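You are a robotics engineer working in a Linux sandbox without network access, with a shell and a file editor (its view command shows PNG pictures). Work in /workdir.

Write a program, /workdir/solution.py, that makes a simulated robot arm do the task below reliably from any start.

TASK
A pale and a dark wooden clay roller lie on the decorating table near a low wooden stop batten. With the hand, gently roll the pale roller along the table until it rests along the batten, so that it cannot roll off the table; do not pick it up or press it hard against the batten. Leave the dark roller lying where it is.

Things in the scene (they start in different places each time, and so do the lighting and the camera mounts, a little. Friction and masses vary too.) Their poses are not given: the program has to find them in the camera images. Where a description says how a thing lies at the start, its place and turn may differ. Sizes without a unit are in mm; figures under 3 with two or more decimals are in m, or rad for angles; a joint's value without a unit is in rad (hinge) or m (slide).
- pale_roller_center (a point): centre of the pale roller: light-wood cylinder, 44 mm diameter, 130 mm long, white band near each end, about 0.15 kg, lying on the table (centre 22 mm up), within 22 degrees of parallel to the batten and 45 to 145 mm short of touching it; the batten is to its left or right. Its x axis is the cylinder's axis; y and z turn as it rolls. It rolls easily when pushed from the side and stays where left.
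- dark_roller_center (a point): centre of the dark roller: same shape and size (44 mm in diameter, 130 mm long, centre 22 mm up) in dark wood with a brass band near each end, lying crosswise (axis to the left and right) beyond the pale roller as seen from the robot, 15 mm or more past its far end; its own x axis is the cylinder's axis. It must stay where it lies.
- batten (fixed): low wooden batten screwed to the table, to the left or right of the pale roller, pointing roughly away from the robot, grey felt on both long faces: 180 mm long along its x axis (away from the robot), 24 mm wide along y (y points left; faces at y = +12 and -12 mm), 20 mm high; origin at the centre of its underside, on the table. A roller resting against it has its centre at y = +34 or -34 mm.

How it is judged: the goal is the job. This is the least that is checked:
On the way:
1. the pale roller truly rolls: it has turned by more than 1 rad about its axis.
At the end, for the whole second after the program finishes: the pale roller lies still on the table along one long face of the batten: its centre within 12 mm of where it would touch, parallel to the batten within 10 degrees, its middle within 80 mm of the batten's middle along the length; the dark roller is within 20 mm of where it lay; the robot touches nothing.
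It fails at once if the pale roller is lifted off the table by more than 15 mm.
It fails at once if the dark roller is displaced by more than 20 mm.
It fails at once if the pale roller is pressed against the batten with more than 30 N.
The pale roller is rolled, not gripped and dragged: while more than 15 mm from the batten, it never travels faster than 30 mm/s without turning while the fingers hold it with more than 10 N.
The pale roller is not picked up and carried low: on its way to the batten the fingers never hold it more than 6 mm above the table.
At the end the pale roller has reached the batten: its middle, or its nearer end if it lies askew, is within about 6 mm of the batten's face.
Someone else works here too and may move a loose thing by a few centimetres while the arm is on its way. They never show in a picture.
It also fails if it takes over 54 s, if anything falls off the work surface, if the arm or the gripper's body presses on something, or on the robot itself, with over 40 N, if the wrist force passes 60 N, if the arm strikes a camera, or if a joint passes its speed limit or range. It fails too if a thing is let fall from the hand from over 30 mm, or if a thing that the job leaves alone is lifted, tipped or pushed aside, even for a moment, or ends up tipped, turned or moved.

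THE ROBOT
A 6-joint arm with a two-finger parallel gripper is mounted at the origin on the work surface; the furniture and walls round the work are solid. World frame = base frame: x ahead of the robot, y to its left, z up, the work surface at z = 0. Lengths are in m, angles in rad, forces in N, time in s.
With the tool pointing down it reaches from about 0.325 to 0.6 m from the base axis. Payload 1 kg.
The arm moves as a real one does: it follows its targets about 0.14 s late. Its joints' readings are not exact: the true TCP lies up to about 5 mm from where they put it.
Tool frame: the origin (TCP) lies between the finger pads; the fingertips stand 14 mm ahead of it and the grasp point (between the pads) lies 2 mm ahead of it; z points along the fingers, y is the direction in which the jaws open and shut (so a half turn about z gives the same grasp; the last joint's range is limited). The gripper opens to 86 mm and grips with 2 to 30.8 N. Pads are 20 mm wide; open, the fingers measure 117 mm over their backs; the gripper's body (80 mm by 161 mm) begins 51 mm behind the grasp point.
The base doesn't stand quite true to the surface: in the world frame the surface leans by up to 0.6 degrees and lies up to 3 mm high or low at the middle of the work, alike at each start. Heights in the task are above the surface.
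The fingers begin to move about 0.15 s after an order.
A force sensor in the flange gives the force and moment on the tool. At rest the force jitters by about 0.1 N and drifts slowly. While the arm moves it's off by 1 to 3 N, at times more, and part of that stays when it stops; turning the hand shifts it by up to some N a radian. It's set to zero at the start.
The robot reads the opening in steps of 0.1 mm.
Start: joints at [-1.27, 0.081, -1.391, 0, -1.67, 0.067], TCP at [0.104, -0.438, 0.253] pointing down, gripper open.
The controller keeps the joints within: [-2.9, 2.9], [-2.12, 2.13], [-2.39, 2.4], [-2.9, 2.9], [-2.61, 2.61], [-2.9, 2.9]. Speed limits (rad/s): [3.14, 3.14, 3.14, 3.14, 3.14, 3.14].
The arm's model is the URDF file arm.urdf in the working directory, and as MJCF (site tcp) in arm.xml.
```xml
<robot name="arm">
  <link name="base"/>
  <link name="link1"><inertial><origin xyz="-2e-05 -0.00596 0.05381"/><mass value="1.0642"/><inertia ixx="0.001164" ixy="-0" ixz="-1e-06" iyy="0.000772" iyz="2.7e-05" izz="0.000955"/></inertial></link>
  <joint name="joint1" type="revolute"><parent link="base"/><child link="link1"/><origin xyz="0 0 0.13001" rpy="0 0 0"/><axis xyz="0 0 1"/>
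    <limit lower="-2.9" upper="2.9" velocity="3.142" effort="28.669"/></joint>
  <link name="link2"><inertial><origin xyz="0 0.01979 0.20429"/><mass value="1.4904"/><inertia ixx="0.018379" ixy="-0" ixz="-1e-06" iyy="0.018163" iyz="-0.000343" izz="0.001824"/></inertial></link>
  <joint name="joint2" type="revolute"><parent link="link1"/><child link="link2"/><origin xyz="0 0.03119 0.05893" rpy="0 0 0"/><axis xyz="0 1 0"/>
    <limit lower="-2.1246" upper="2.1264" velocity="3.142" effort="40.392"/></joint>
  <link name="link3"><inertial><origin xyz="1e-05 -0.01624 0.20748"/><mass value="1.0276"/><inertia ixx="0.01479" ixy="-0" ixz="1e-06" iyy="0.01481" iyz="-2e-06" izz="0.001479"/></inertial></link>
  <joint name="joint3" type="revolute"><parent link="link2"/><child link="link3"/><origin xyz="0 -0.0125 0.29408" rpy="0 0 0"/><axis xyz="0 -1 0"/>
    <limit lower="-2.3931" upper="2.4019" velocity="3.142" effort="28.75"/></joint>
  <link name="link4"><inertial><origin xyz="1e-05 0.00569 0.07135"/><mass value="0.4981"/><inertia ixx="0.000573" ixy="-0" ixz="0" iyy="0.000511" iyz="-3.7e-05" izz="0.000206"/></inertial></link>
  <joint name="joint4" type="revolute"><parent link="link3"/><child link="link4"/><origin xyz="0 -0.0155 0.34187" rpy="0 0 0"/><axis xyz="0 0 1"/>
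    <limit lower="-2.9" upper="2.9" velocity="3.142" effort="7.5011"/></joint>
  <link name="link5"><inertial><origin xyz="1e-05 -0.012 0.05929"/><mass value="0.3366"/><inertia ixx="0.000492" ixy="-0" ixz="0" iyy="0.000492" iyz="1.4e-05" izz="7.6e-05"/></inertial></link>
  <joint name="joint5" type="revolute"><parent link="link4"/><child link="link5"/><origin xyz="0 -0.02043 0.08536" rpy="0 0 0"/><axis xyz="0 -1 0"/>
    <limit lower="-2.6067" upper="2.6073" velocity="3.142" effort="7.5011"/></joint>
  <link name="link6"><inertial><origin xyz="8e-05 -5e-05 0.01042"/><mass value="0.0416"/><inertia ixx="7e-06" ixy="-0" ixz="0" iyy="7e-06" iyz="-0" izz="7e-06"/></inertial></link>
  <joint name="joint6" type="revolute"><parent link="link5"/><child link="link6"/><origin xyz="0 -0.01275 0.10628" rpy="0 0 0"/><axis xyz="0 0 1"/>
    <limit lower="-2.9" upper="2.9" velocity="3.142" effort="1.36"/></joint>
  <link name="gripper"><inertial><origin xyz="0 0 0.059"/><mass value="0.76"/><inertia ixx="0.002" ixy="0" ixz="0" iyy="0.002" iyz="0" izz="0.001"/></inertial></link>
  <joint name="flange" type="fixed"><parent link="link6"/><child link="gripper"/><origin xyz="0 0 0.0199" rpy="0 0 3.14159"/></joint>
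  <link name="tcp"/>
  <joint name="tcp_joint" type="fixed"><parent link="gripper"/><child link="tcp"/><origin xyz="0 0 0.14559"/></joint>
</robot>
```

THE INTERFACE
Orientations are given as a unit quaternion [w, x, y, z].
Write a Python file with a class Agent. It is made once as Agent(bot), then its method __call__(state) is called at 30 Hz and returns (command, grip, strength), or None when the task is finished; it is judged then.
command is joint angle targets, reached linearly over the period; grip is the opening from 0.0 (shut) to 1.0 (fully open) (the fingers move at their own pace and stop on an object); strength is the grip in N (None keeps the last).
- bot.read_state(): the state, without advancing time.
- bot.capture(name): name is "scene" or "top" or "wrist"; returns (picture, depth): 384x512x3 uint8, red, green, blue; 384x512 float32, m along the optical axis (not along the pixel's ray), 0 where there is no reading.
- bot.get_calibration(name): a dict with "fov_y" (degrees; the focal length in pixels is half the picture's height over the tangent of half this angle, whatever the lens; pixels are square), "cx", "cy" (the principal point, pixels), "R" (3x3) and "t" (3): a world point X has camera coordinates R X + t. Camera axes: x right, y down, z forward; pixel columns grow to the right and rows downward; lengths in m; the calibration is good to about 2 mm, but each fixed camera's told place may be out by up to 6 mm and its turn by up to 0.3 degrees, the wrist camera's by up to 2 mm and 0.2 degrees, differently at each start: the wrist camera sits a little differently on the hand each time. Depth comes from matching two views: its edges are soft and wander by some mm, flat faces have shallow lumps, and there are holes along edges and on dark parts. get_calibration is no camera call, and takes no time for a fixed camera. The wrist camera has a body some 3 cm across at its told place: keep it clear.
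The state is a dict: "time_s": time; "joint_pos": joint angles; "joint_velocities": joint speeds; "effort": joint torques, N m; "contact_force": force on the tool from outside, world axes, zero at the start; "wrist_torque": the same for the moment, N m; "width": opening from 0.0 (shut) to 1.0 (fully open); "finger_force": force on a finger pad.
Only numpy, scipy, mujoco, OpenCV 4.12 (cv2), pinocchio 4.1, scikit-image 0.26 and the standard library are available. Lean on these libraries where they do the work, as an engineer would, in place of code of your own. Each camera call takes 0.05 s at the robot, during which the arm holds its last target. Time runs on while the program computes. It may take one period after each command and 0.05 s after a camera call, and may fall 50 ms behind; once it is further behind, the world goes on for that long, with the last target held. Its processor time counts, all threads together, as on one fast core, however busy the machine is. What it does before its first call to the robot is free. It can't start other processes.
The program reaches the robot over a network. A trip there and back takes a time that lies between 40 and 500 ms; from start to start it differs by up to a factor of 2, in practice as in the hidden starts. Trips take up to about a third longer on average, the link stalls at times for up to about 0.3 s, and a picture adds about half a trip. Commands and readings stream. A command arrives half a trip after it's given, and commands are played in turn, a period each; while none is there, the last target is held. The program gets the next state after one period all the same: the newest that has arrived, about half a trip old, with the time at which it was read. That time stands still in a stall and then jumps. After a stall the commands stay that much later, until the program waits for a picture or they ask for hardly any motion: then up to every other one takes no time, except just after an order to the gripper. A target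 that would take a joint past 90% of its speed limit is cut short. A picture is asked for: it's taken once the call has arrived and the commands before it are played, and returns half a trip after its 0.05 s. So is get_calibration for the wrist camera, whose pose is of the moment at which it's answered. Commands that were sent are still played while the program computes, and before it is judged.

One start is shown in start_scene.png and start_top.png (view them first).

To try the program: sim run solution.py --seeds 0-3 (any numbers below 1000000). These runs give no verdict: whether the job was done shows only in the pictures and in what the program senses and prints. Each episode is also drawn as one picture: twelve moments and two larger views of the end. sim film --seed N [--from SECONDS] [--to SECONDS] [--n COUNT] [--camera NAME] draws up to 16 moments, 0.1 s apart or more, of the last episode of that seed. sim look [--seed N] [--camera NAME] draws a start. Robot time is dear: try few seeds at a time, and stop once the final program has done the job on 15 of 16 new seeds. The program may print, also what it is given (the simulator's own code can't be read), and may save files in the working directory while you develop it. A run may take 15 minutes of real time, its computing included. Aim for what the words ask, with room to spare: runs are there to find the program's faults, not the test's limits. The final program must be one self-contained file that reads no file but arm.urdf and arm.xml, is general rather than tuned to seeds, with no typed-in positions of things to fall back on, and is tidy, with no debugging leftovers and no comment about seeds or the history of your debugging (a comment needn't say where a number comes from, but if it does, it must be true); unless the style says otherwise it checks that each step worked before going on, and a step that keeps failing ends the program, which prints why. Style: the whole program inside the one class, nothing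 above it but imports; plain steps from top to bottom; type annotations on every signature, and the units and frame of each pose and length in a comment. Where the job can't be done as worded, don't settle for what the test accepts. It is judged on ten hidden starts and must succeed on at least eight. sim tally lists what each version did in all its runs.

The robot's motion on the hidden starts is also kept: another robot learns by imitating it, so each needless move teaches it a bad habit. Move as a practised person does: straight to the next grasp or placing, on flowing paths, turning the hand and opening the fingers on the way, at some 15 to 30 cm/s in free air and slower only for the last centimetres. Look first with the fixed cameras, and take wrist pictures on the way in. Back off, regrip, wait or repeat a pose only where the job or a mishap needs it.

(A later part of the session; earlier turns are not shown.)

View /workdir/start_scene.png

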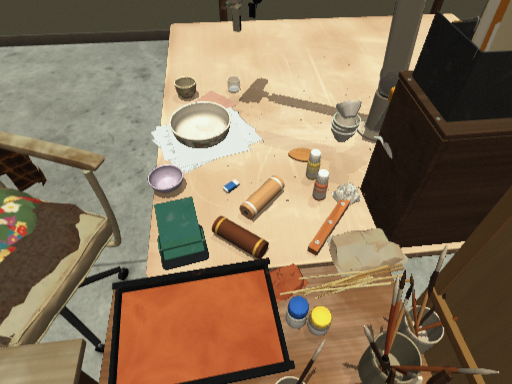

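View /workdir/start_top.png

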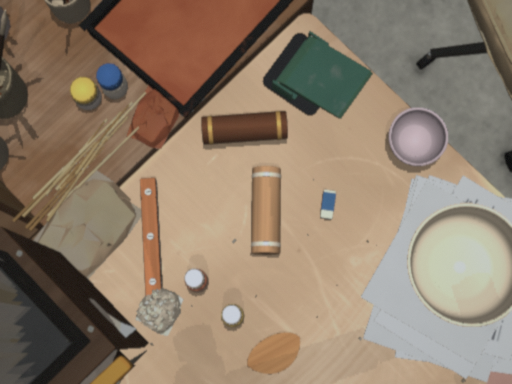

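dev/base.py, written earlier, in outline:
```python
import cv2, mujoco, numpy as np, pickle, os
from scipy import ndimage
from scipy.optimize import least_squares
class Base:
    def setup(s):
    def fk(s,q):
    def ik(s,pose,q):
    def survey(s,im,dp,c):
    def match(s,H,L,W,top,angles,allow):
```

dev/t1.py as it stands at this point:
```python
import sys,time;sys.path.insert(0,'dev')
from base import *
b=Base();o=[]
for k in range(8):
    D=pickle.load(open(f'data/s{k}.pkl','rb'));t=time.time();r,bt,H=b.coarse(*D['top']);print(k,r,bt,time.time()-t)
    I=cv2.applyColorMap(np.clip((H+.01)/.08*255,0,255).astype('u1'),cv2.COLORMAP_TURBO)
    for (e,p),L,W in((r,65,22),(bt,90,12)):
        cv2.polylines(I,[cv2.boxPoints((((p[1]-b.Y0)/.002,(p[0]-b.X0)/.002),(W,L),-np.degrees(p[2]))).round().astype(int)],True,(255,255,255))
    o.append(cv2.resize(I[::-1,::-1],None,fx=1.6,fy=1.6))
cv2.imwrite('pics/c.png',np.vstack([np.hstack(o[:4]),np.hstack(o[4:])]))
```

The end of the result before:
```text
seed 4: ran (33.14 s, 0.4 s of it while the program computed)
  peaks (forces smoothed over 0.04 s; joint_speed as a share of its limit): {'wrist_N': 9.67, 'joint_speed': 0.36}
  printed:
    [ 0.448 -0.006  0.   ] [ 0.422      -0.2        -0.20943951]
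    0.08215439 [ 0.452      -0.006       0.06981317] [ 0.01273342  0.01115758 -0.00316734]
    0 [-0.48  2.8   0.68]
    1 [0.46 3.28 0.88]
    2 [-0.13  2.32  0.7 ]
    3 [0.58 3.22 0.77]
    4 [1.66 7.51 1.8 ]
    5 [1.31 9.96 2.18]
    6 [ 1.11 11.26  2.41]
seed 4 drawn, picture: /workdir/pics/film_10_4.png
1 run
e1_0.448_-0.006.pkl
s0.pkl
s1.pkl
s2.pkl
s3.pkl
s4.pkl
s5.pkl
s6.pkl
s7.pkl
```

```bash
cd /workdir; cat > dev/t2.py <<'E'
import sys;sys.path.insert(0,'dev')
from base import *
np.set_printoptions(precision=4,suppress=True,linewidth=150)
b=Base();b.setup()
pics,log=pickle.load(open(sys.argv[1],'rb'))
o=[]
for k,(im,dp,c,st,pose) in enumerate(pics):
    p,R=b.fk(st['joint_pos']);print(k,pose,(p-pose[:3])*1000,st['contact_force'].round(1),R.T@(-c['R'].T@c['t']-p))
    o.append(im[...,::-1])
o=o[:9]+o[-3:]
cv2.imwrite('pics/c.png',np.vstack([np.hstack(o[4*i:4*i+4]) for i in range(3)]))
o=[]
for k in (0,2,6,8,len(pics)-2,len(pics)-1):
    P,pl,H,G=b.survey(*pics[k][:3]);print(pl)
    o.append(cv2.resize(cv2.applyColorMap(np.clip((H+.01)/.08*255,0,255).astype('u1'),cv2.COLORMAP_TURBO)[::-1,::-1],None,fx=2.2,fy=2.2))
cv2.imwrite('pics/h.png',np.vstack([np.hstack(o[:3]),np.hstack(o[3:])]))
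E
python dev/t2.py data/e1_0.448_-0.006.pkl
```

View /workdir/pics/c.png

View /workdir/pics/h.png

```text
0 [ 0.448   0.014   0.14   -1.5708] [-0.0153 -0.3094  0.01  ] [ 0.1  0.6 -0. ] [ 0.0808  0.0212 -0.1249]
1 [ 0.4489  0.0389  0.0305 -1.501 ] [0.1308 0.0717 0.1829] [0.8 0.7 0.6] [ 0.0809  0.0212 -0.1248]
2 [ 0.4512  0.006   0.0305 -1.501 ] [-1.0205  0.0644 -1.0061] [0.1 0.9 0.4] [ 0.0805  0.0205 -0.1257]
3 [ 0.4524 -0.012   0.0305 -1.601 ] [-0.0507 -1.0904 -0.0353] [-0.2  1.7  0.5] [ 0.0793  0.0209 -0.1249]
4 [ 0.4537 -0.0299  0.0305 -1.701 ] [-0.0907 -1.2732 -0.0076] [0.1 1.5 0.3] [ 0.0784  0.0209 -0.1249]
5 [ 0.4549 -0.0479  0.0305 -1.701 ] [-0.2023 -1.7094 -0.0243] [0.  1.6 0.2] [ 0.078   0.0207 -0.1249]
6 [ 0.4562 -0.0659  0.0305 -1.701 ] [-0.2661 -1.7256 -0.0161] [-1.1  1.7 -0.5] [ 0.0766  0.0204 -0.1249]
7 [ 0.4574 -0.0838  0.0305 -1.701 ] [-0.5603 -2.9269 -0.0205] [-0.1  2.   0.3] [ 0.077   0.0203 -0.1249]
8 [ 0.4485 -0.1259  0.0305 -1.7802] [0.2187 0.2705 0.1472] [0.2 3.3 1. ] [ 0.0812  0.0213 -0.1248]
9 [ 0.448  -0.1283  0.0305 -1.7802] [-0.1755  0.0307 -0.1764] [-0.5  3.1  0.8] [ 0.081   0.0212 -0.125 ]
10 [ 0.4475 -0.1308  0.0305 -1.7802] [0.0845 0.0394 0.1019] [0.4 3.3 0.9] [ 0.0809  0.0212 -0.1249]
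11 [ 0.4469 -0.1332  0.0305 -1.7802] [-0.2132  0.0052 -0.2029] [-0.   2.6  1.2] [ 0.0809  0.0212 -0.125 ]
12 [ 0.4464 -0.1357  0.0305 -1.7802] [0.2161 0.034  0.1612] [0.5 3.  0.9] [ 0.0809  0.0212 -0.1249]
13 [ 0.4459 -0.1381  0.0305 -1.7802] [0.5258 1.5083 0.1225] [1.1 6.2 2.1] [ 0.081   0.0212 -0.1249]
14 [ 0.4454 -0.1406  0.0305 -1.7802] [0.9484 3.46   0.16  ] [ 1.3 10.1  2.1] [ 0.0809  0.0212 -0.1249]
15 [ 0.4449 -0.143   0.0305 -1.7802] [1.2979 5.4149 0.2013] [ 1.2 11.1  2.3] [ 0.0809  0.0212 -0.1249]
16 [ 0.448  -0.1283  0.0305 -1.7802] [-0.595  -1.5846 -1.1561] [-0.5  1.  -0.1] [ 0.0797  0.0209 -0.1257]
17 [ 0.448  -0.1283  0.1    -1.7802] [-0.2487  0.1603 -0.4151] [-0.5  1.6 -0.1] [ 0.0809  0.0211 -0.1251]
[ 0.0127  0.0112 -0.0032]
[ 0.0148  0.0129 -0.003 ]
[ 0.0142  0.0108 -0.0032]
[ 0.0141  0.0088 -0.0032]
[ 0.0167  0.0106 -0.0032]
[ 0.0148  0.009  -0.0028]
```

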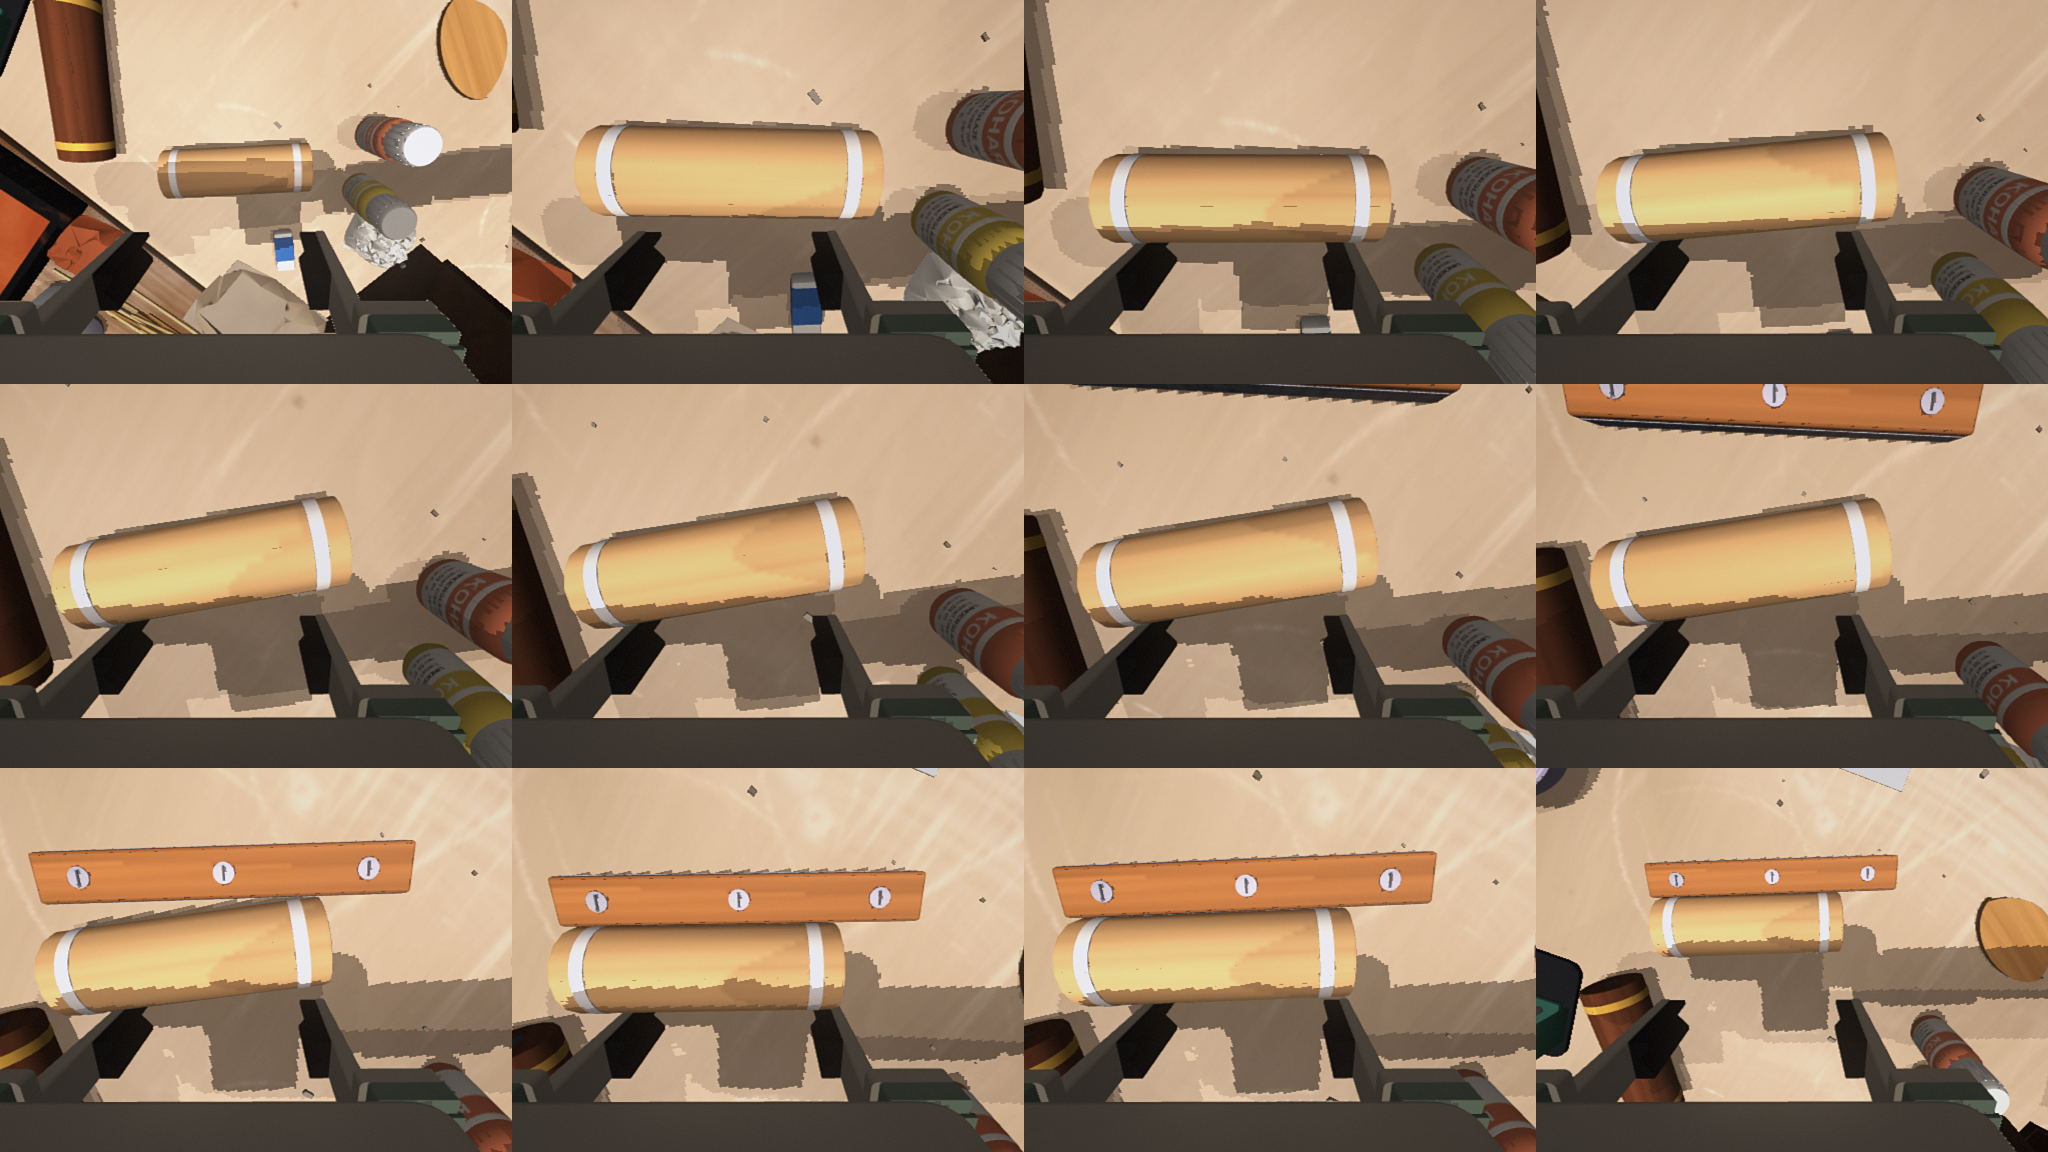

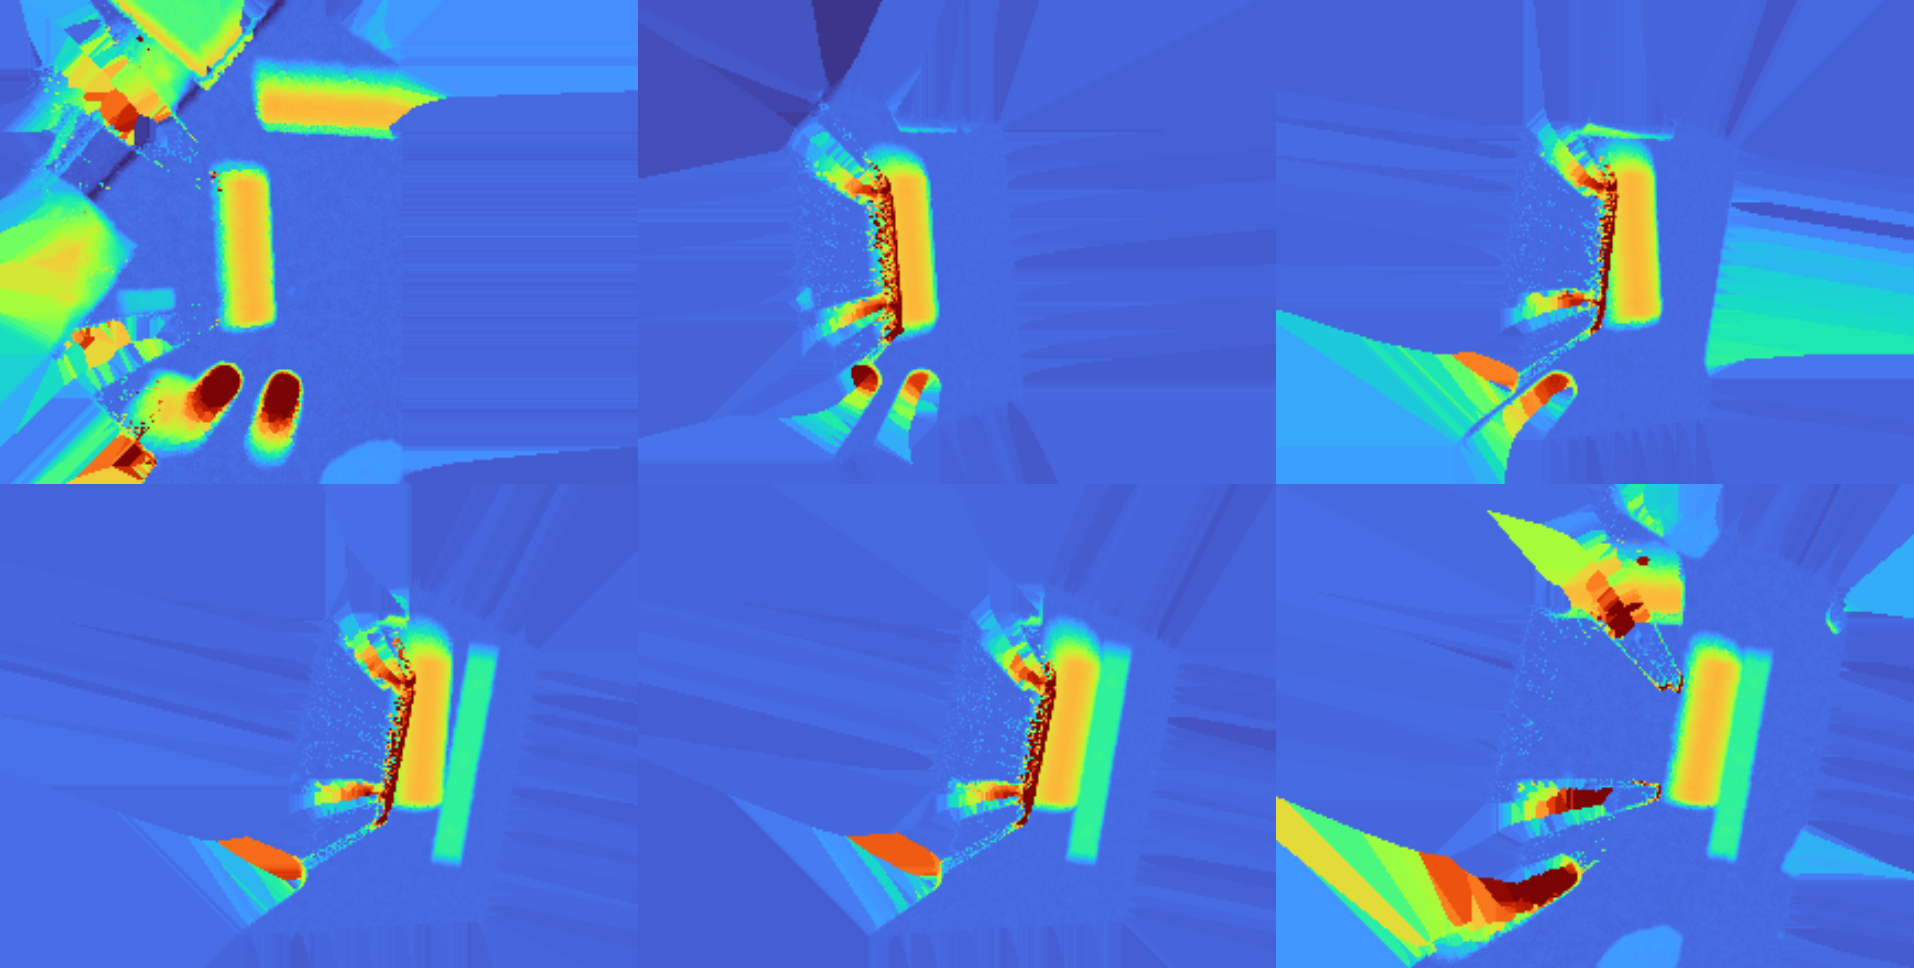

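```bash
cd /workdir; cat > solution.py <<'E'
import itertools
from typing import Any, Generator, Optional

import cv2
import mujoco
import numpy as np
from scipy import ndimage
from scipy.optimize import least_squares


class Agent:
    """Rolls the pale roller to the batten with the edges of the two open fingers.

    Lengths are in m and angles in rad, in the base frame unless said otherwise.
    A "lie" is (x, y, heading) of a thing on the table; the heading is square to its length
    and points the way the roller has to go. A hand pose is (x, y, z, heading) of the TCP,
    with the fingers down and the tool's x axis (the wrist camera's side) along the heading.
    """

    # Sizes of the things: half width, half length, height (m).
    RADIUS = 0.022
    ROLLER = (RADIUS, 0.065, 0.044)
    BATTEN = (0.012, 0.090, 0.020)
    REST = RADIUS + BATTEN[0]  # m between their centres when they touch

    # The hand (m, tool frame).
    STROKE = 0.086  # widest opening
    FINGER = (0.010, 0.008)  # half sizes of a finger along x and y
    TIP = 0.014  # fingertips ahead of the TCP
    BODY = (0.040, 0.081)  # half sizes of the gripper's body along x and y
    BODY_BACK = 0.049  # the body begins this far behind the TCP

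    # Heights of the TCP above the table (m).
    LOOK_HEIGHT = 0.150
    CHECK_HEIGHT = 0.100
    OVER_HEIGHT = 0.075
    PUSH_HEIGHT = 0.030

    # Speeds (m/s; rad/s for turning) and the control rate (Hz).
    FREE_SPEED = 0.27
    NEAR_SPEED = 0.16
    ROLL_SPEED = 0.075
    TOUCH_SPEED = 0.025
    TURN_SPEED = 1.4
    RATE = 30

    LAST_STRETCH = 0.020  # m short of the batten at which the hand is square to it
    SQUEEZE = 0.0015  # m commanded past the touch, taken up by the give of the arm
    FORCE_LIMIT = 9.0  # N of added force that ends a move near the table
    MAX_OFFSET = 0.078  # m between the middles of roller and batten, along the batten
    ROUNDS = 5

    # Height maps cover the arm's working area: cell (m), corner (m), shape (cells in x, y).
    CELL = 0.002
    CORNER = np.array([0.24, -0.38])
    SHAPE = (220, 300)

    def __init__(self, bot: Any) -> None:
        self.bot = bot
        self.model = mujoco.MjModel.from_xml_path("arm.xml")
        self.data = mujoco.MjData(self.model)
        self.cells = np.stack(np.indices(self.SHAPE), -1) * self.CELL + self.CORNER  # x, y (m)
        self.state = bot.read_state()
        self.joints = np.array(self.state["joint_pos"])  # last targets (rad)
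        position, rotation = self.forward(self.joints)
        self.pose = np.r_[position, np.arctan2(rotation[1, 0], rotation[0, 0])]  # last hand pose
        self.opening = self.STROKE  # m
        self.batten_measured = False  # whether the wrist camera has had it in full view
        self.steps = self.job()

    def __call__(self, state: dict) -> Optional[tuple]:
        self.state = state
        try:
            return next(self.steps, None)
        except RuntimeError as reason:
            print(f"Stopped: {reason}")
            return None

    # ------------------------------------------------------------------ the job

    def job(self) -> Generator[tuple, None, None]:
        """Find the things, go there, then look and act until the roller rests at the batten."""
        self.mount_wrist_camera()
        self.survey()
        yield from self.approach()
        for round_number in range(self.ROUNDS + 1):
            yield from self.inspect()
            if self.roller_rests():
                print("The pale roller rests along the batten.")
                return
            if round_number == self.ROUNDS:
                raise RuntimeError("the roller still does not rest along the batten")
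            obstacles = self.find_obstacles()
            turn = self.choose_turn(obstacles)
            if turn:
                yield from self.aim(turn)
            else:
                yield from self.roll(obstacles)

    def approach(self) -> Generator[tuple, None, None]:
        """Go to a viewpoint just short of the roller, turning the hand on the way."""
        way = self.roller[:2] - self.pose[:2]
        heading = self.unit(self.roller[2])
        spot = self.roller[:2] - 0.025 * np.sign(way @ heading) * heading
        view = np.r_[spot, self.LOOK_HEIGHT, self.roller[2]]
        yield from self.move([(view, self.FREE_SPEED)], blend=0.6)

    def aim(self, turn: float) -> Generator[tuple, None, None]:
        """Swivel the roller on the spot by `turn` (rad), one open finger on each side of it."""
        self.opening = self.STROKE
        start, end, release = self.swivel_headings(turn)
        spot = self.roller[:2].copy()
        landed = yield from self.move(
            [(self.hand(spot, self.OVER_HEIGHT, start), self.NEAR_SPEED),
             (self.hand(spot, self.PUSH_HEIGHT, start), self.ROLL_SPEED)], guarded=True)
        if landed:
            yield from self.move([(self.hand(spot, self.PUSH_HEIGHT, end), self.TOUCH_SPEED)],
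                                 turn_speed=0.6, guarded=True)
            self.roller[2] += turn
        else:
            release = start
        view = spot - 0.025 * self.unit(self.roller[2])
        yield from self.move(
            [(np.r_[self.pose[:3], release], self.NEAR_SPEED),
             (self.hand(spot, self.OVER_HEIGHT, release), self.NEAR_SPEED),
             (self.hand(view, self.LOOK_HEIGHT - 0.02, self.roller[2]), self.NEAR_SPEED)])

    def roll(self, obstacles: np.ndarray) -> Generator[tuple, None, None]:
        """Come down behind the roller, roll it home in one stroke and lift the hand away."""
        _, self.opening, shift, standoff = self.choose_stance(self.roller, obstacles)
        behind, straight, square, home = self.stroke(self.roller, shift, standoff)
        goal = self.resting_lie(self.roller)
        legs = [(self.hand(behind[:2], self.OVER_HEIGHT, behind[2]), self.NEAR_SPEED),
                (self.hand(behind[:2], self.PUSH_HEIGHT + 0.015, behind[2]), self.NEAR_SPEED)]
        legs += [(self.hand(lie[:2], self.PUSH_HEIGHT, lie[2]), self.ROLL_SPEED)
                 for lie in (behind, straight, square)]
        free = True
        if not self.batten_measured:
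            free = yield from self.move(legs, guarded=True)
            legs = []
            if free:
                heights, points = yield from self.look()
                if not self.measure_batten(heights, points):
                    free = False
                home = self.stroke(self.roller, shift, standoff)[-1]
        if free:
            legs.append((self.hand(home[:2], self.PUSH_HEIGHT, home[2]), self.TOUCH_SPEED))
            yield from self.move(legs, guarded=True)

        # The roller is expected in front of the fingers, wherever the stroke ended.
        ahead = self.unit(self.pose[3])
        self.roller = goal - np.r_[home[:2] - self.pose[:2], 0.0]
        clear = self.pose[:2] - 0.008 * ahead
        yield from self.move(
            [(np.r_[clear, self.pose[2:]], self.ROLL_SPEED),
             (self.hand(clear, self.CHECK_HEIGHT, self.pose[3]), self.NEAR_SPEED)])

    def roller_rests(self) -> bool:
        """Whether the roller lies along the batten and touches it, within what can be seen."""
        ahead, along = self.local(self.roller[:2], self.batten)
        return bool(self.batten_measured and -ahead - self.REST < 0.003
                    and abs(along) < self.MAX_OFFSET
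                    and abs(self.roller[2] - self.batten[2]) < np.radians(3))

    # ------------------------------------------------------------------ planning

    def resting_lie(self, roller: np.ndarray) -> np.ndarray:
        """Lie in which a roller ends up: it runs straight, and the batten then squares it."""
        short = -self.local(roller[:2], self.batten)[0] - self.REST
        run = short / np.cos(roller[2] - self.batten[2])
        return np.r_[roller[:2] + run * self.unit(roller[2]), self.batten[2]]

    def stroke(self, roller: np.ndarray, shift: float, standoff: float) -> np.ndarray:
        """Lies of the TCP: behind the roller, end of the straight run, squared up, home.

        `shift` moves the hand along the roller and `standoff` is its first gap to it (m).
        """
        goal = self.resting_lie(roller)
        reach = self.RADIUS + self.finger_edge
        run = np.linalg.norm(goal[:2] - roller[:2])
        squaring = self.LAST_STRETCH + 0.010 + 0.1 * abs(np.sin(roller[2] - goal[2]))
        return np.array([
            self.offset(roller, -reach - standoff, shift),
            self.offset(roller, -reach + max(run - squaring, -standoff), shift),
            self.offset(goal, -reach - min(self.LAST_STRETCH, run), shift),
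            self.offset(goal, -reach + self.SQUEEZE, shift)])

    def swivel_headings(self, turn: float) -> np.ndarray:
        """Headings of the open hand astride the roller: coming down, turned, and letting go."""
        diagonal = np.hypot(self.STROKE, 2 * self.FINGER[0])
        touching = (np.arcsin(2 * self.RADIUS / diagonal)
                    + np.arctan2(2 * self.FINGER[0], self.STROKE))
        slack = np.radians(14)
        slants = np.sign(turn) * np.array([touching + slack, touching, touching + slack])
        return self.roller[2] + np.array([0.0, turn, turn]) - slants

    def choose_turn(self, obstacles: np.ndarray) -> float:
        """The turn (rad) that gives the roller a free run to the batten; 0 if it has one."""
        margin = self.run_margin(0.0, obstacles)
        if margin >= 0.005:
            return 0.0
        skew = self.roller[2] - self.batten[2]
        turns = [turn for turn in np.radians(np.r_[-24:-3:2, 4:25:2])
                 if abs(skew + turn) < np.radians(28)]
        margins = np.array([self.run_margin(turn, obstacles) for turn in turns])
        best = int(np.argmax(np.minimum(margins, 0.014) - 0.005 * np.abs(turns)))
        if max(margin, margins[best]) < 0.0005:
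            raise RuntimeError("something that must be left alone blocks the roller's way")
        return float(turns[best]) if margins[best] > max(margin + 0.002, 0.0) or margin < 0.0005 else 0.0

    def run_margin(self, turn: float, obstacles: np.ndarray) -> float:
        """Least room (m) for roller and hand if the roller is turned by `turn` (rad) and rolled."""
        aimed = self.roller + [0.0, 0.0, turn]
        goal = self.resting_lie(aimed)
        lies = self.between([self.roller, aimed, np.r_[goal[:2], aimed[2]], goal])
        margin = min(self.room(obstacles, lies, self.ROLLER[:2], 0.0),
                     self.MAX_OFFSET - abs(self.local(goal[:2], self.batten)[1]))
        if turn and margin > 0:
            swivel = [np.r_[aimed[:2], heading] for heading in self.swivel_headings(turn)]
            margin = min(margin, self.hand_room(obstacles, self.between(swivel), self.STROKE))
        if margin > 0:
            margin = min(margin, self.choose_stance(aimed, obstacles)[0])
        return margin

    def choose_stance(self, roller: np.ndarray, obstacles: np.ndarray) -> tuple:
        """Room, opening, shift and standoff (m) of the first roomy stance, else the roomiest."""
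        grips = [(self.STROKE, 0.0)]
        grips += [(0.060, shift) for shift in (0.0, 0.018, -0.018)]
        grips += [(0.030, shift) for shift in (0.0, 0.025, -0.025)]
        stances = []
        for standoff, (opening, shift) in itertools.product((0.011, 0.006), grips):
            lies = self.between(list(self.stroke(roller, shift, standoff)))
            stances.append((self.hand_room(obstacles, lies, opening), opening, shift, standoff))
            if stances[-1][0] >= 0.008:
                break
        return max(stances, key=lambda stance: stance[0])

    def hand_room(self, obstacles: np.ndarray, lies: np.ndarray, opening: float) -> float:
        """Least distance (m) from fingers and body to the obstacles, at pushing height."""
        rooms = [self.room(obstacles, lies, self.BODY, self.PUSH_HEIGHT + self.BODY_BACK)]
        for side in (-1, 1):
            finger = self.offset(lies, 0.0, side * (opening / 2 + self.FINGER[1]))
            rooms.append(self.room(obstacles, finger, self.FINGER, self.PUSH_HEIGHT - self.TIP))
        return min(rooms)

    def room(self, obstacles: np.ndarray, lies: np.ndarray, half: tuple, bottom: float) -> float:
        """Least distance (m, up to 0.02) from the obstacles to an upright box at any of the lies.

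        `half` are its half sizes ahead and along; its underside is `bottom` above the table (m).
        """
        limit = 0.02
        span = np.hypot(*half) + limit
        near = ((obstacles[:, 2] > bottom - limit)
                & (obstacles[:, :2] > lies[:, :2].min(0) - span).all(1)
                & (obstacles[:, :2] < lies[:, :2].max(0) + span).all(1))
        ahead, along = self.local(obstacles[near, None, :2], lies)
        outside = np.maximum(np.abs(ahead) - half[0], np.abs(along) - half[1])
        return float(np.maximum(outside, bottom - obstacles[near, 2:]).min(initial=limit))

    # ------------------------------------------------------------------ seeing

    def mount_wrist_camera(self) -> None:
        """Note where the wrist camera sits in the tool frame, while the arm is still."""
        self.lens = self.bot.get_calibration("wrist")
        position, rotation = self.forward(self.joints)
        self.camera_turn = rotation.T @ self.lens["R"].T
        self.camera_place = rotation.T @ (-self.lens["R"].T @ self.lens["t"] - position)  # m

    def survey(self) -> None:
        """Find rough lies of roller and batten with the top camera."""
        lens = self.bot.get_calibration("top")
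        headings = np.radians(np.arange(50, 131, 4))
        for _ in range(3):
            picture, depth = self.bot.capture("top")
            points = (self.unproject(depth, lens)[depth > 0] - lens["t"]) @ lens["R"]
            points[:, 2] -= self.height_of(self.fit_table(points), points[:, :2])
            heights = self.fill(self.raster(points, points[:, 2]))
            self.overview = cv2.medianBlur(heights, 3)
            shades = self.fill(self.raster(points, picture[depth > 0].mean(1)))
            pale = cv2.blur(shades, (9, 9)) > 0.6 * np.median(shades[np.abs(heights) < 0.004])
            roller_misfit, self.roller = self.match(self.overview, self.ROLLER, headings, pale)
            ahead, along = np.abs(self.local(self.cells, self.roller))
            beside = (ahead > 0.04) & (ahead < 0.28) & (along < 0.16)
            batten_misfit, self.batten = self.match(self.overview, self.BATTEN, headings, beside)
            if roller_misfit < 0.25 and batten_misfit < 0.5:
                break
        else:
            raise RuntimeError("the top camera does not show the pale roller and the batten")
        if self.local(self.batten[:2], self.roller)[0] < 0:
            self.roller[2] -= np.pi
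            self.batten[2] -= np.pi
        self.surveyed_roller = self.roller.copy()
        self.registered = False

    def inspect(self) -> Generator[tuple, None, None]:
        """Measure the roller, and the batten if it is in view, with the wrist camera."""
        for _ in range(3):
            self.heights, points = yield from self.look()
            if not self.registered:
                self.register()
            if self.measure_roller(self.heights, points):
                self.measure_batten(self.heights, points)
                return
        raise RuntimeError("the wrist camera does not show the pale roller")

    def look(self) -> Generator[tuple, None, tuple]:
        """Take a wrist picture: its height map and its points (x, y, height above the table)."""
        for _ in range(4):
            yield self.command()
        _, depth = self.bot.capture("wrist")
        position, rotation = self.forward(self.bot.read_state()["joint_pos"])
        tool = self.unproject(depth, self.lens) @ self.camera_turn.T + self.camera_place  # m
        filled = self.fill(np.where(depth > 0, depth, np.nan))
        steps = cv2.morphologyEx(filled, cv2.MORPH_GRADIENT, np.ones((3, 3)))
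        sound = (depth > 0) & (steps < 0.008)
        x, y, z = np.moveaxis(tool, -1, 0)

        # The fingers' edges are measured in the same picture, which cancels the mount's error.
        edges = (sound & (np.abs(x - self.FINGER[0]) < 0.004) & (z > -0.045) & (z < -0.02)
                 & (np.abs(np.abs(y) - self.opening / 2 - 0.009) < 0.004))
        self.finger_edge = float(np.median(x[edges])) if edges.sum() > 30 else self.FINGER[0]
        hand = (depth > 0) & (x < 0.03) & (np.abs(y) < 0.09) & (z < -0.03)
        hand |= (depth > 0) & (np.abs(x) < 0.014) & (np.abs(y) < 0.06) & (z < self.TIP + 0.002)
        hand = cv2.dilate(hand.astype(np.uint8), np.ones((11, 11))) > 0

        points = tool[sound & ~hand] @ rotation.T + position
        self.table = self.fit_table(points)
        points[:, 2] -= self.height_of(self.table, points[:, :2])
        return self.raster(points, points[:, 2]), points

    def register(self) -> None:
        """Shift the top camera's findings so that they agree with the wrist camera's map."""
        i, j = np.nonzero(np.isfinite(self.heights))
        i, j = i[::3], j[::3]
        seen = np.clip(self.heights[i, j], 0.005, 0.04)
        padded = np.pad(np.clip(self.overview, 0.005, 0.04), 8, mode="edge")
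        shifts = list(itertools.product(range(-8, 9), repeat=2))
        shift = min(shifts, key=lambda s: np.abs(padded[i + 8 - s[0], j + 8 - s[1]] - seen).sum())
        self.overview = ndimage.shift(self.overview, shift, order=0)
        for lie in (self.roller, self.surveyed_roller, self.batten):
            lie[:2] += np.array(shift) * self.CELL
        self.registered = True

    def measure_roller(self, heights: np.ndarray, points: np.ndarray) -> bool:
        """Look for the roller near its expected lie and fit a cylinder to it."""
        near = np.linalg.norm(self.cells - self.roller[:2], axis=-1) < 0.07
        headings = self.roller[2] + np.radians(np.arange(-30, 31, 5))
        misfit, lie = self.match(self.fill(heights), self.ROLLER, headings, near)
        ahead, along = self.local(points[:, :2], lie)
        skin = points[(np.abs(ahead) < 0.024) & (np.abs(along) < 0.055) & (points[:, 2] > 0.028)]
        if misfit > 0.3 or len(skin) < 300:
            return False
        skin = skin[::len(skin) // 300]

        def off_cylinder(change: np.ndarray) -> np.ndarray:
            across = self.local(skin[:, :2], lie + [0.0, 0.0, change[1]])[0] - change[0]
            return np.hypot(across, skin[:, 2] - change[2]) - self.RADIUS

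        fit = least_squares(off_cylinder, [0.0, 0.0, self.RADIUS], loss="soft_l1", f_scale=0.001)
        lie = self.offset(lie + [0.0, 0.0, fit.x[1]], fit.x[0], 0.0)
        ahead, along = self.local(points[:, :2], lie)
        ridge = (np.abs(ahead) < 0.008) & (np.abs(along) < 0.075)
        ridge &= np.abs(points[:, 2] - 0.042) < 0.006
        if np.median(np.abs(fit.fun)) > 0.0015 or ridge.sum() < 100:
            return False
        self.roller = self.offset(lie, 0.0, np.percentile(along[ridge], [0.5, 99.5]).mean())
        return True

    def measure_batten(self, heights: np.ndarray, points: np.ndarray) -> bool:
        """Fit the batten's centre line to those stretches of its top that are seen in full."""
        ahead, along = self.local(points[:, :2], self.batten)
        top = (np.abs(ahead) < 0.026) & (np.abs(points[:, 2] - self.BATTEN[2]) < 0.004)
        middles = []
        for station in np.arange(-0.075, 0.076, 0.01):
            across = ahead[top & (np.abs(along - station) < 0.005)]
            if len(across) > 30:
                near, far = np.percentile(across, [1, 99])
                if abs(far - near - 2 * self.BATTEN[0]) < 0.004:
                    middles.append((station, (near + far) / 2))
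        if len(middles) < 11:
            return False
        station, middle = np.array(middles).T
        slope, across = least_squares(lambda line: np.polyval(line, station) - middle, [0.0, 0.0],
                                      loss="soft_l1", f_scale=0.0005).x
        self.batten = self.offset(self.batten, across, 0.0) - [0.0, 0.0, np.arctan(slope)]
        self.batten_measured = True
        return True

    def find_obstacles(self) -> np.ndarray:
        """Points (x, y, height; m) of all else on the table; the top camera fills in the unseen."""
        seen = ndimage.binary_closing(np.isfinite(self.heights), np.ones((3, 3)))
        tall = (self.overview > 0.022) & ~self.covers(self.surveyed_roller, self.ROLLER, 0.012)
        heights = np.where(seen, np.nan_to_num(self.heights), self.overview * tall)
        solid = (heights > 0.007) & ~self.covers(self.roller, self.ROLLER, 0.006)
        solid &= ~self.covers(self.batten, self.BATTEN, 0.010)
        labels, _ = ndimage.label(solid, np.ones((3, 3)))
        solid &= np.bincount(labels.ravel())[labels] >= 8
        return np.c_[self.cells[solid], heights[solid]]

    def match(self, heights: np.ndarray, size: tuple, headings: np.ndarray,
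              allowed: np.ndarray) -> tuple:
        """Misfit (0 is perfect, 1 is bare table) and lie of the best match of a bar to the map."""
        reach = int((size[1] + 0.022) / self.CELL)
        window = tuple(slice(max(k.min() - reach, 0), k.max() + reach + 1)
                       for k in np.nonzero(allowed))
        heights = np.clip(heights[window], 0.0, 0.06)
        patch = np.stack(np.mgrid[-reach:reach + 1, -reach:reach + 1], -1) * self.CELL
        found = []
        for heading in headings:
            ahead, along = np.abs(self.local(patch, np.array([0.0, 0.0, heading])))
            around = ((ahead < size[0] + 0.016) & (along < size[1] + 0.012)).astype(np.float32)
            bar = (0.9 * size[2] * ((ahead < size[0]) & (along < size[1]))).astype(np.float32)
            bar = cv2.GaussianBlur(bar, (0, 0), 1.5) * around
            misfit = cv2.filter2D(heights ** 2, -1, around) - 2 * cv2.filter2D(heights, -1, bar)
            misfit = np.where(allowed[window], misfit / np.sum(bar ** 2) + 1, np.inf)
            cell = np.unravel_index(misfit.argmin(), misfit.shape)
            found.append((float(misfit[cell]), np.r_[self.cells[window][cell], heading]))
        return min(found, key=lambda candidate: candidate[0])

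    def fit_table(self, points: np.ndarray) -> np.ndarray:
        """The table's plane: (a, b, c) in z = a x + b y + c (m)."""
        sample = points[np.abs(points[:, 2]) < 0.06][::23]
        plane = np.array([0.0, 0.0, np.percentile(sample[:, 2], 30)])
        for tolerance in (0.008, 0.005, 0.004, 0.003):
            flat = sample[np.abs(self.height_of(plane, sample[:, :2]) - sample[:, 2]) < tolerance]
            terms = np.c_[flat[:, :2], np.ones(len(flat))]
            plane = np.linalg.lstsq(terms, flat[:, 2], rcond=None)[0]
        return plane

    def raster(self, points: np.ndarray, values: np.ndarray) -> np.ndarray:
        """Map of the greatest value in each cell; NaN where there is no point."""
        index = np.round((points[:, :2] - self.CORNER) / self.CELL).astype(int)
        inside = (index >= 0).all(1) & (index < self.SHAPE).all(1)
        grid = np.full(self.SHAPE, -np.inf, np.float32)
        np.maximum.at(grid, tuple(index[inside].T), values[inside].astype(np.float32))
        return np.where(np.isinf(grid), np.float32(np.nan), grid)

    @staticmethod
    def fill(grid: np.ndarray) -> np.ndarray:
        """The grid with each NaN replaced by the nearest value."""
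        nearest = ndimage.distance_transform_edt(np.isnan(grid), return_distances=False,
                                                 return_indices=True)
        return grid[tuple(nearest)]

    @staticmethod
    def unproject(depth: np.ndarray, lens: dict) -> np.ndarray:
        """A point (m, camera frame) for every pixel."""
        focal = depth.shape[0] / 2 / np.tan(np.radians(lens["fov_y"]) / 2)
        row, column = np.indices(depth.shape)
        return np.stack([(column - lens["cx"]) / focal * depth,
                         (row - lens["cy"]) / focal * depth, depth], -1)

    # ------------------------------------------------------------------ geometry

    @staticmethod
    def unit(heading: float) -> np.ndarray:
        """Unit vector (x, y) along a heading."""
        return np.array([np.cos(heading), np.sin(heading)])

    @staticmethod
    def local(xy: np.ndarray, lie: np.ndarray) -> np.ndarray:
        """Coordinates (ahead, along; m) of points in the frame of a lie."""
        dx, dy = xy[..., 0] - lie[..., 0], xy[..., 1] - lie[..., 1]
        cos, sin = np.cos(lie[..., 2]), np.sin(lie[..., 2])
        return np.array([dx * cos + dy * sin, dy * cos - dx * sin])

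    @staticmethod
    def offset(lie: np.ndarray, ahead: float, along: float) -> np.ndarray:
        """The lie moved by (ahead, along; m) in its own frame."""
        cos, sin = np.cos(lie[..., 2]), np.sin(lie[..., 2])
        return lie + np.stack([ahead * cos - along * sin, ahead * sin + along * cos, 0 * cos], -1)

    @staticmethod
    def between(lies: list) -> np.ndarray:
        """Closely spaced lies along the straight legs through the given ones."""
        return np.vstack([np.linspace(a, b, 2 + int(np.linalg.norm((b - a) * [1, 1, 0.07]) / 0.012))
                          for a, b in zip(lies, lies[1:])])

    @staticmethod
    def height_of(plane: np.ndarray, xy: np.ndarray) -> np.ndarray:
        """Height z (m) of a plane at (x, y)."""
        return xy @ plane[:2] + plane[2]

    def covers(self, lie: np.ndarray, size: tuple, border: float) -> np.ndarray:
        """The map's cells under a bar or within `border` (m) of it."""
        ahead, along = np.abs(self.local(self.cells, lie))
        return (ahead < size[0] + border) & (along < size[1] + border)

    def hand(self, xy: np.ndarray, height: float, heading: float) -> np.ndarray:
        """Hand pose with the TCP `height` (m) above the table."""
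        return np.r_[xy, self.height_of(self.table, xy) + height, heading]

    # ------------------------------------------------------------------ moving

    def move(self, legs: list, blend: float = 0.35, turn_speed: float = TURN_SPEED,
             guarded: bool = False) -> Generator[tuple, None, bool]:
        """Flow through legs of (hand pose, speed), rounding ends and corners over `blend` s.

        A guarded move ends early, and returns False, if the hand meets resistance.
        """
        path = [self.pose]
        for goal, speed in legs:
            change = goal - path[-1]
            seconds = max(np.linalg.norm(change[:3]) / speed, abs(change[3]) / turn_speed)
            path.extend(np.linspace(path[-1], goal, 1 + int(np.ceil(seconds * self.RATE)))[1:])
        window = np.hanning(2 * int(blend * self.RATE / 2) + 3)[1:-1]
        padded = np.pad(path, ((len(window) // 2,) * 2, (0, 0)), mode="edge")
        path = ndimage.convolve1d(padded, window / window.sum(), axis=0, mode="nearest")
        unloaded = np.array(self.state["contact_force"])  # N
        for self.pose in path[1:]:
            self.joints = self.inverse(self.pose)
            yield self.command()
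            if guarded and np.linalg.norm(self.state["contact_force"] - unloaded) > self.FORCE_LIMIT:
                return False
        return True

    def command(self) -> tuple:
        """Joint targets (rad), opening (0 to 1) and grip strength (N)."""
        return self.joints, self.opening / self.STROKE, 20.0

    def forward(self, joints: np.ndarray) -> tuple:
        """Position (m) and rotation of the TCP."""
        self.data.qpos[:] = joints
        mujoco.mj_kinematics(self.model, self.data)
        mujoco.mj_comPos(self.model, self.data)
        return self.data.site_xpos[0].copy(), self.data.site_xmat[0].reshape(3, 3).copy()

    def inverse(self, pose: np.ndarray) -> np.ndarray:
        """Joint angles (rad) near the last targets that give a hand pose."""
        cos, sin = self.unit(pose[3])
        wanted = np.array([[cos, sin, 0.0], [sin, -cos, 0.0], [0.0, 0.0, -1.0]])
        joints, jacobian = self.joints, np.zeros((6, 6))
        for _ in range(3):
            position, rotation = self.forward(joints)
            mujoco.mj_jacSite(self.model, self.data, jacobian[:3], jacobian[3:], 0)
            error = np.r_[pose[:3] - position, np.cross(rotation.T, wanted.T).sum(0) / 2]
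            joints = joints + np.linalg.solve(jacobian, error)
        lower, upper = self.model.jnt_range.T
        if np.abs(error).max() > 0.001 or np.any((joints < lower + 0.02) | (joints > upper - 0.02)):
            raise RuntimeError("the roller's way lies out of the arm's reach")
        return joints
E
cat > dev/t3.py <<'E'
import sys,pickle,time;sys.path.insert(0,'.')
from solution import *
np.set_printoptions(precision=4,suppress=True,linewidth=170)
class Bot:
    def __init__(s,D):s.D=D;s.st=D['state'];s.w=None
    def read_state(s):return s.st
    def get_calibration(s,n):return s.D[n][2]
    def capture(s,n):return s.w if n=='wrist' else s.D[n][:2]
def run(g):
    try:
        while 1:next(g)
    except StopIteration as e:return e.value
if __name__=='__main__':
  for k in (0,1,2,3,5,6,7,4):
    b=Bot(pickle.load(open(f'data/s{k}.pkl','rb')));a=Agent(b);a.mount_wrist_camera();t=time.process_time();a.survey();print(k,a.roller,a.batten,time.process_time()-t)
  pics,log=pickle.load(open('data/e1_0.448_-0.006.pkl','rb'))
  for k,(im,dp,c,st,pose) in enumerate(pics):
    b.w=(im,dp);b.st=st;a.batten_measured=False;t=time.process_time();run(a.inspect());t=time.process_time()-t
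    p,R=a.forward(st['joint_pos'])
    print(k,a.roller,a.batten,a.batten_measured,'edge %.1f d %.1f gap %.1f t %.2f'%(a.finger_edge*1e3,1e3*(a.roller[:2]-p[:2])@R[:2,0]-22,-1e3*a.local(a.roller[:2],a.batten)[0]-34,t))
    if k==0:
        t=time.process_time();o=a.find_obstacles();print(len(o),a.run_margin(0,o),a.choose_stance(a.roller,o),time.process_time()-t, o[(o[:,0]<.36)&(o[:,1]<.03),2].max())
E
python dev/t3.py
```

```text
0 [ 0.482  -0.05   -1.3614] [ 0.444  -0.154  -1.7802] 0.6419818270000002
1 [ 0.426 -0.004  1.85 ] [0.436  0.07   1.7104] 0.6152708620000003
2 [ 0.456  -0.028  -1.5708] [ 0.432  -0.19   -1.7104] 0.6303146639999997
3 [ 0.412  -0.112   1.6406] [0.446  0.042  1.5708] 0.6425916379999999
5 [ 0.464  -0.042   1.5708] [0.478  0.034  1.4312] 0.6401652159999998
6 [ 0.442  -0.15   -1.7104] [ 0.492  -0.224  -1.5708] 0.6282939020000002
7 [ 0.46   -0.142   1.2217] [0.448  0.064  1.4312] 0.6213345090000004
4 [ 0.446 -0.006 -1.501] [ 0.422  -0.2    -1.7802] 0.6345832739999997
0 [ 0.4509 -0.008  -1.5219] [ 0.43   -0.2    -1.7802] False edge 10.4 d -0.3 gap 158.2 t 0.40
15872 0.01644660700877843 (0.01644660700877843, 0.086, 0.0, 0.011) 0.03485976199999996 0.09002149105072021
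1 [ 0.4504 -0.0085 -1.5183] [ 0.43   -0.2    -1.7802] False edge 10.5 d 25.5 gap 157.5 t 0.33
2 [ 0.4515 -0.0286 -1.5017] [ 0.43   -0.2    -1.7802] False edge 10.4 d 12.6 gap 138.1 t 0.40
3 [ 0.4528 -0.0526 -1.507 ] [ 0.43   -0.2    -1.7802] False edge 10.4 d 17.5 gap 114.9 t 0.40
4 [ 0.4536 -0.0754 -1.5188] [ 0.43   -0.2    -1.7802] False edge 10.4 d 21.8 gap 92.8 t 0.41
5 [ 0.4543 -0.0936 -1.5222] [ 0.43   -0.2    -1.7802] False edge 10.5 d 21.6 gap 75.2 t 0.40
6 [ 0.4551 -0.1115 -1.5286] [ 0.43   -0.2    -1.7802] False edge 10.4 d 21.7 gap 57.8 t 0.38
7 [ 0.455  -0.1307 -1.5457] [ 0.43   -0.2    -1.7802] False edge 10.4 d 21.8 gap 39.0 t 0.40
8 [ 0.4541 -0.1664 -1.6416] [ 0.4294 -0.2029 -1.7482] True edge 10.4 d 16.7 gap 6.3 t 0.40
9 [ 0.454  -0.1681 -1.6741] [ 0.4294 -0.2027 -1.7485] True edge 10.4 d 15.6 gap 4.5 t 0.40
10 [ 0.4535 -0.1694 -1.692 ] [ 0.4294 -0.2028 -1.7478] True edge 10.4 d 14.6 gap 3.0 t 0.40
11 [ 0.4531 -0.1709 -1.7183] [ 0.4294 -0.2027 -1.7476] True edge 10.5 d 13.5 gap 1.5 t 0.40
12 [ 0.4528 -0.1723 -1.7422] [ 0.4295 -0.2023 -1.7412] True edge 10.4 d 12.6 gap -0.4 t 0.44
13 [ 0.4532 -0.1728 -1.7475] [ 0.4294 -0.2026 -1.7425] True edge 10.4 d 12.0 gap -0.6 t 0.37
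14 [ 0.4528 -0.1726 -1.7448] [ 0.4295 -0.2025 -1.7433] True edge 10.5 d 11.5 gap -0.5 t 0.38
15 [ 0.453  -0.1727 -1.7512] [ 0.4295 -0.2025 -1.7434] True edge 10.4 d 11.2 gap -0.7 t 0.40
16 [ 0.453  -0.1714 -1.748 ] [ 0.4297 -0.2012 -1.7414] True edge 10.4 d 17.3 gap -0.6 t 0.40
17 [ 0.4538 -0.172  -1.7493] [ 0.4296 -0.2019 -1.7401] True edge 10.3 d 19.7 gap -0.5 t 0.38
```

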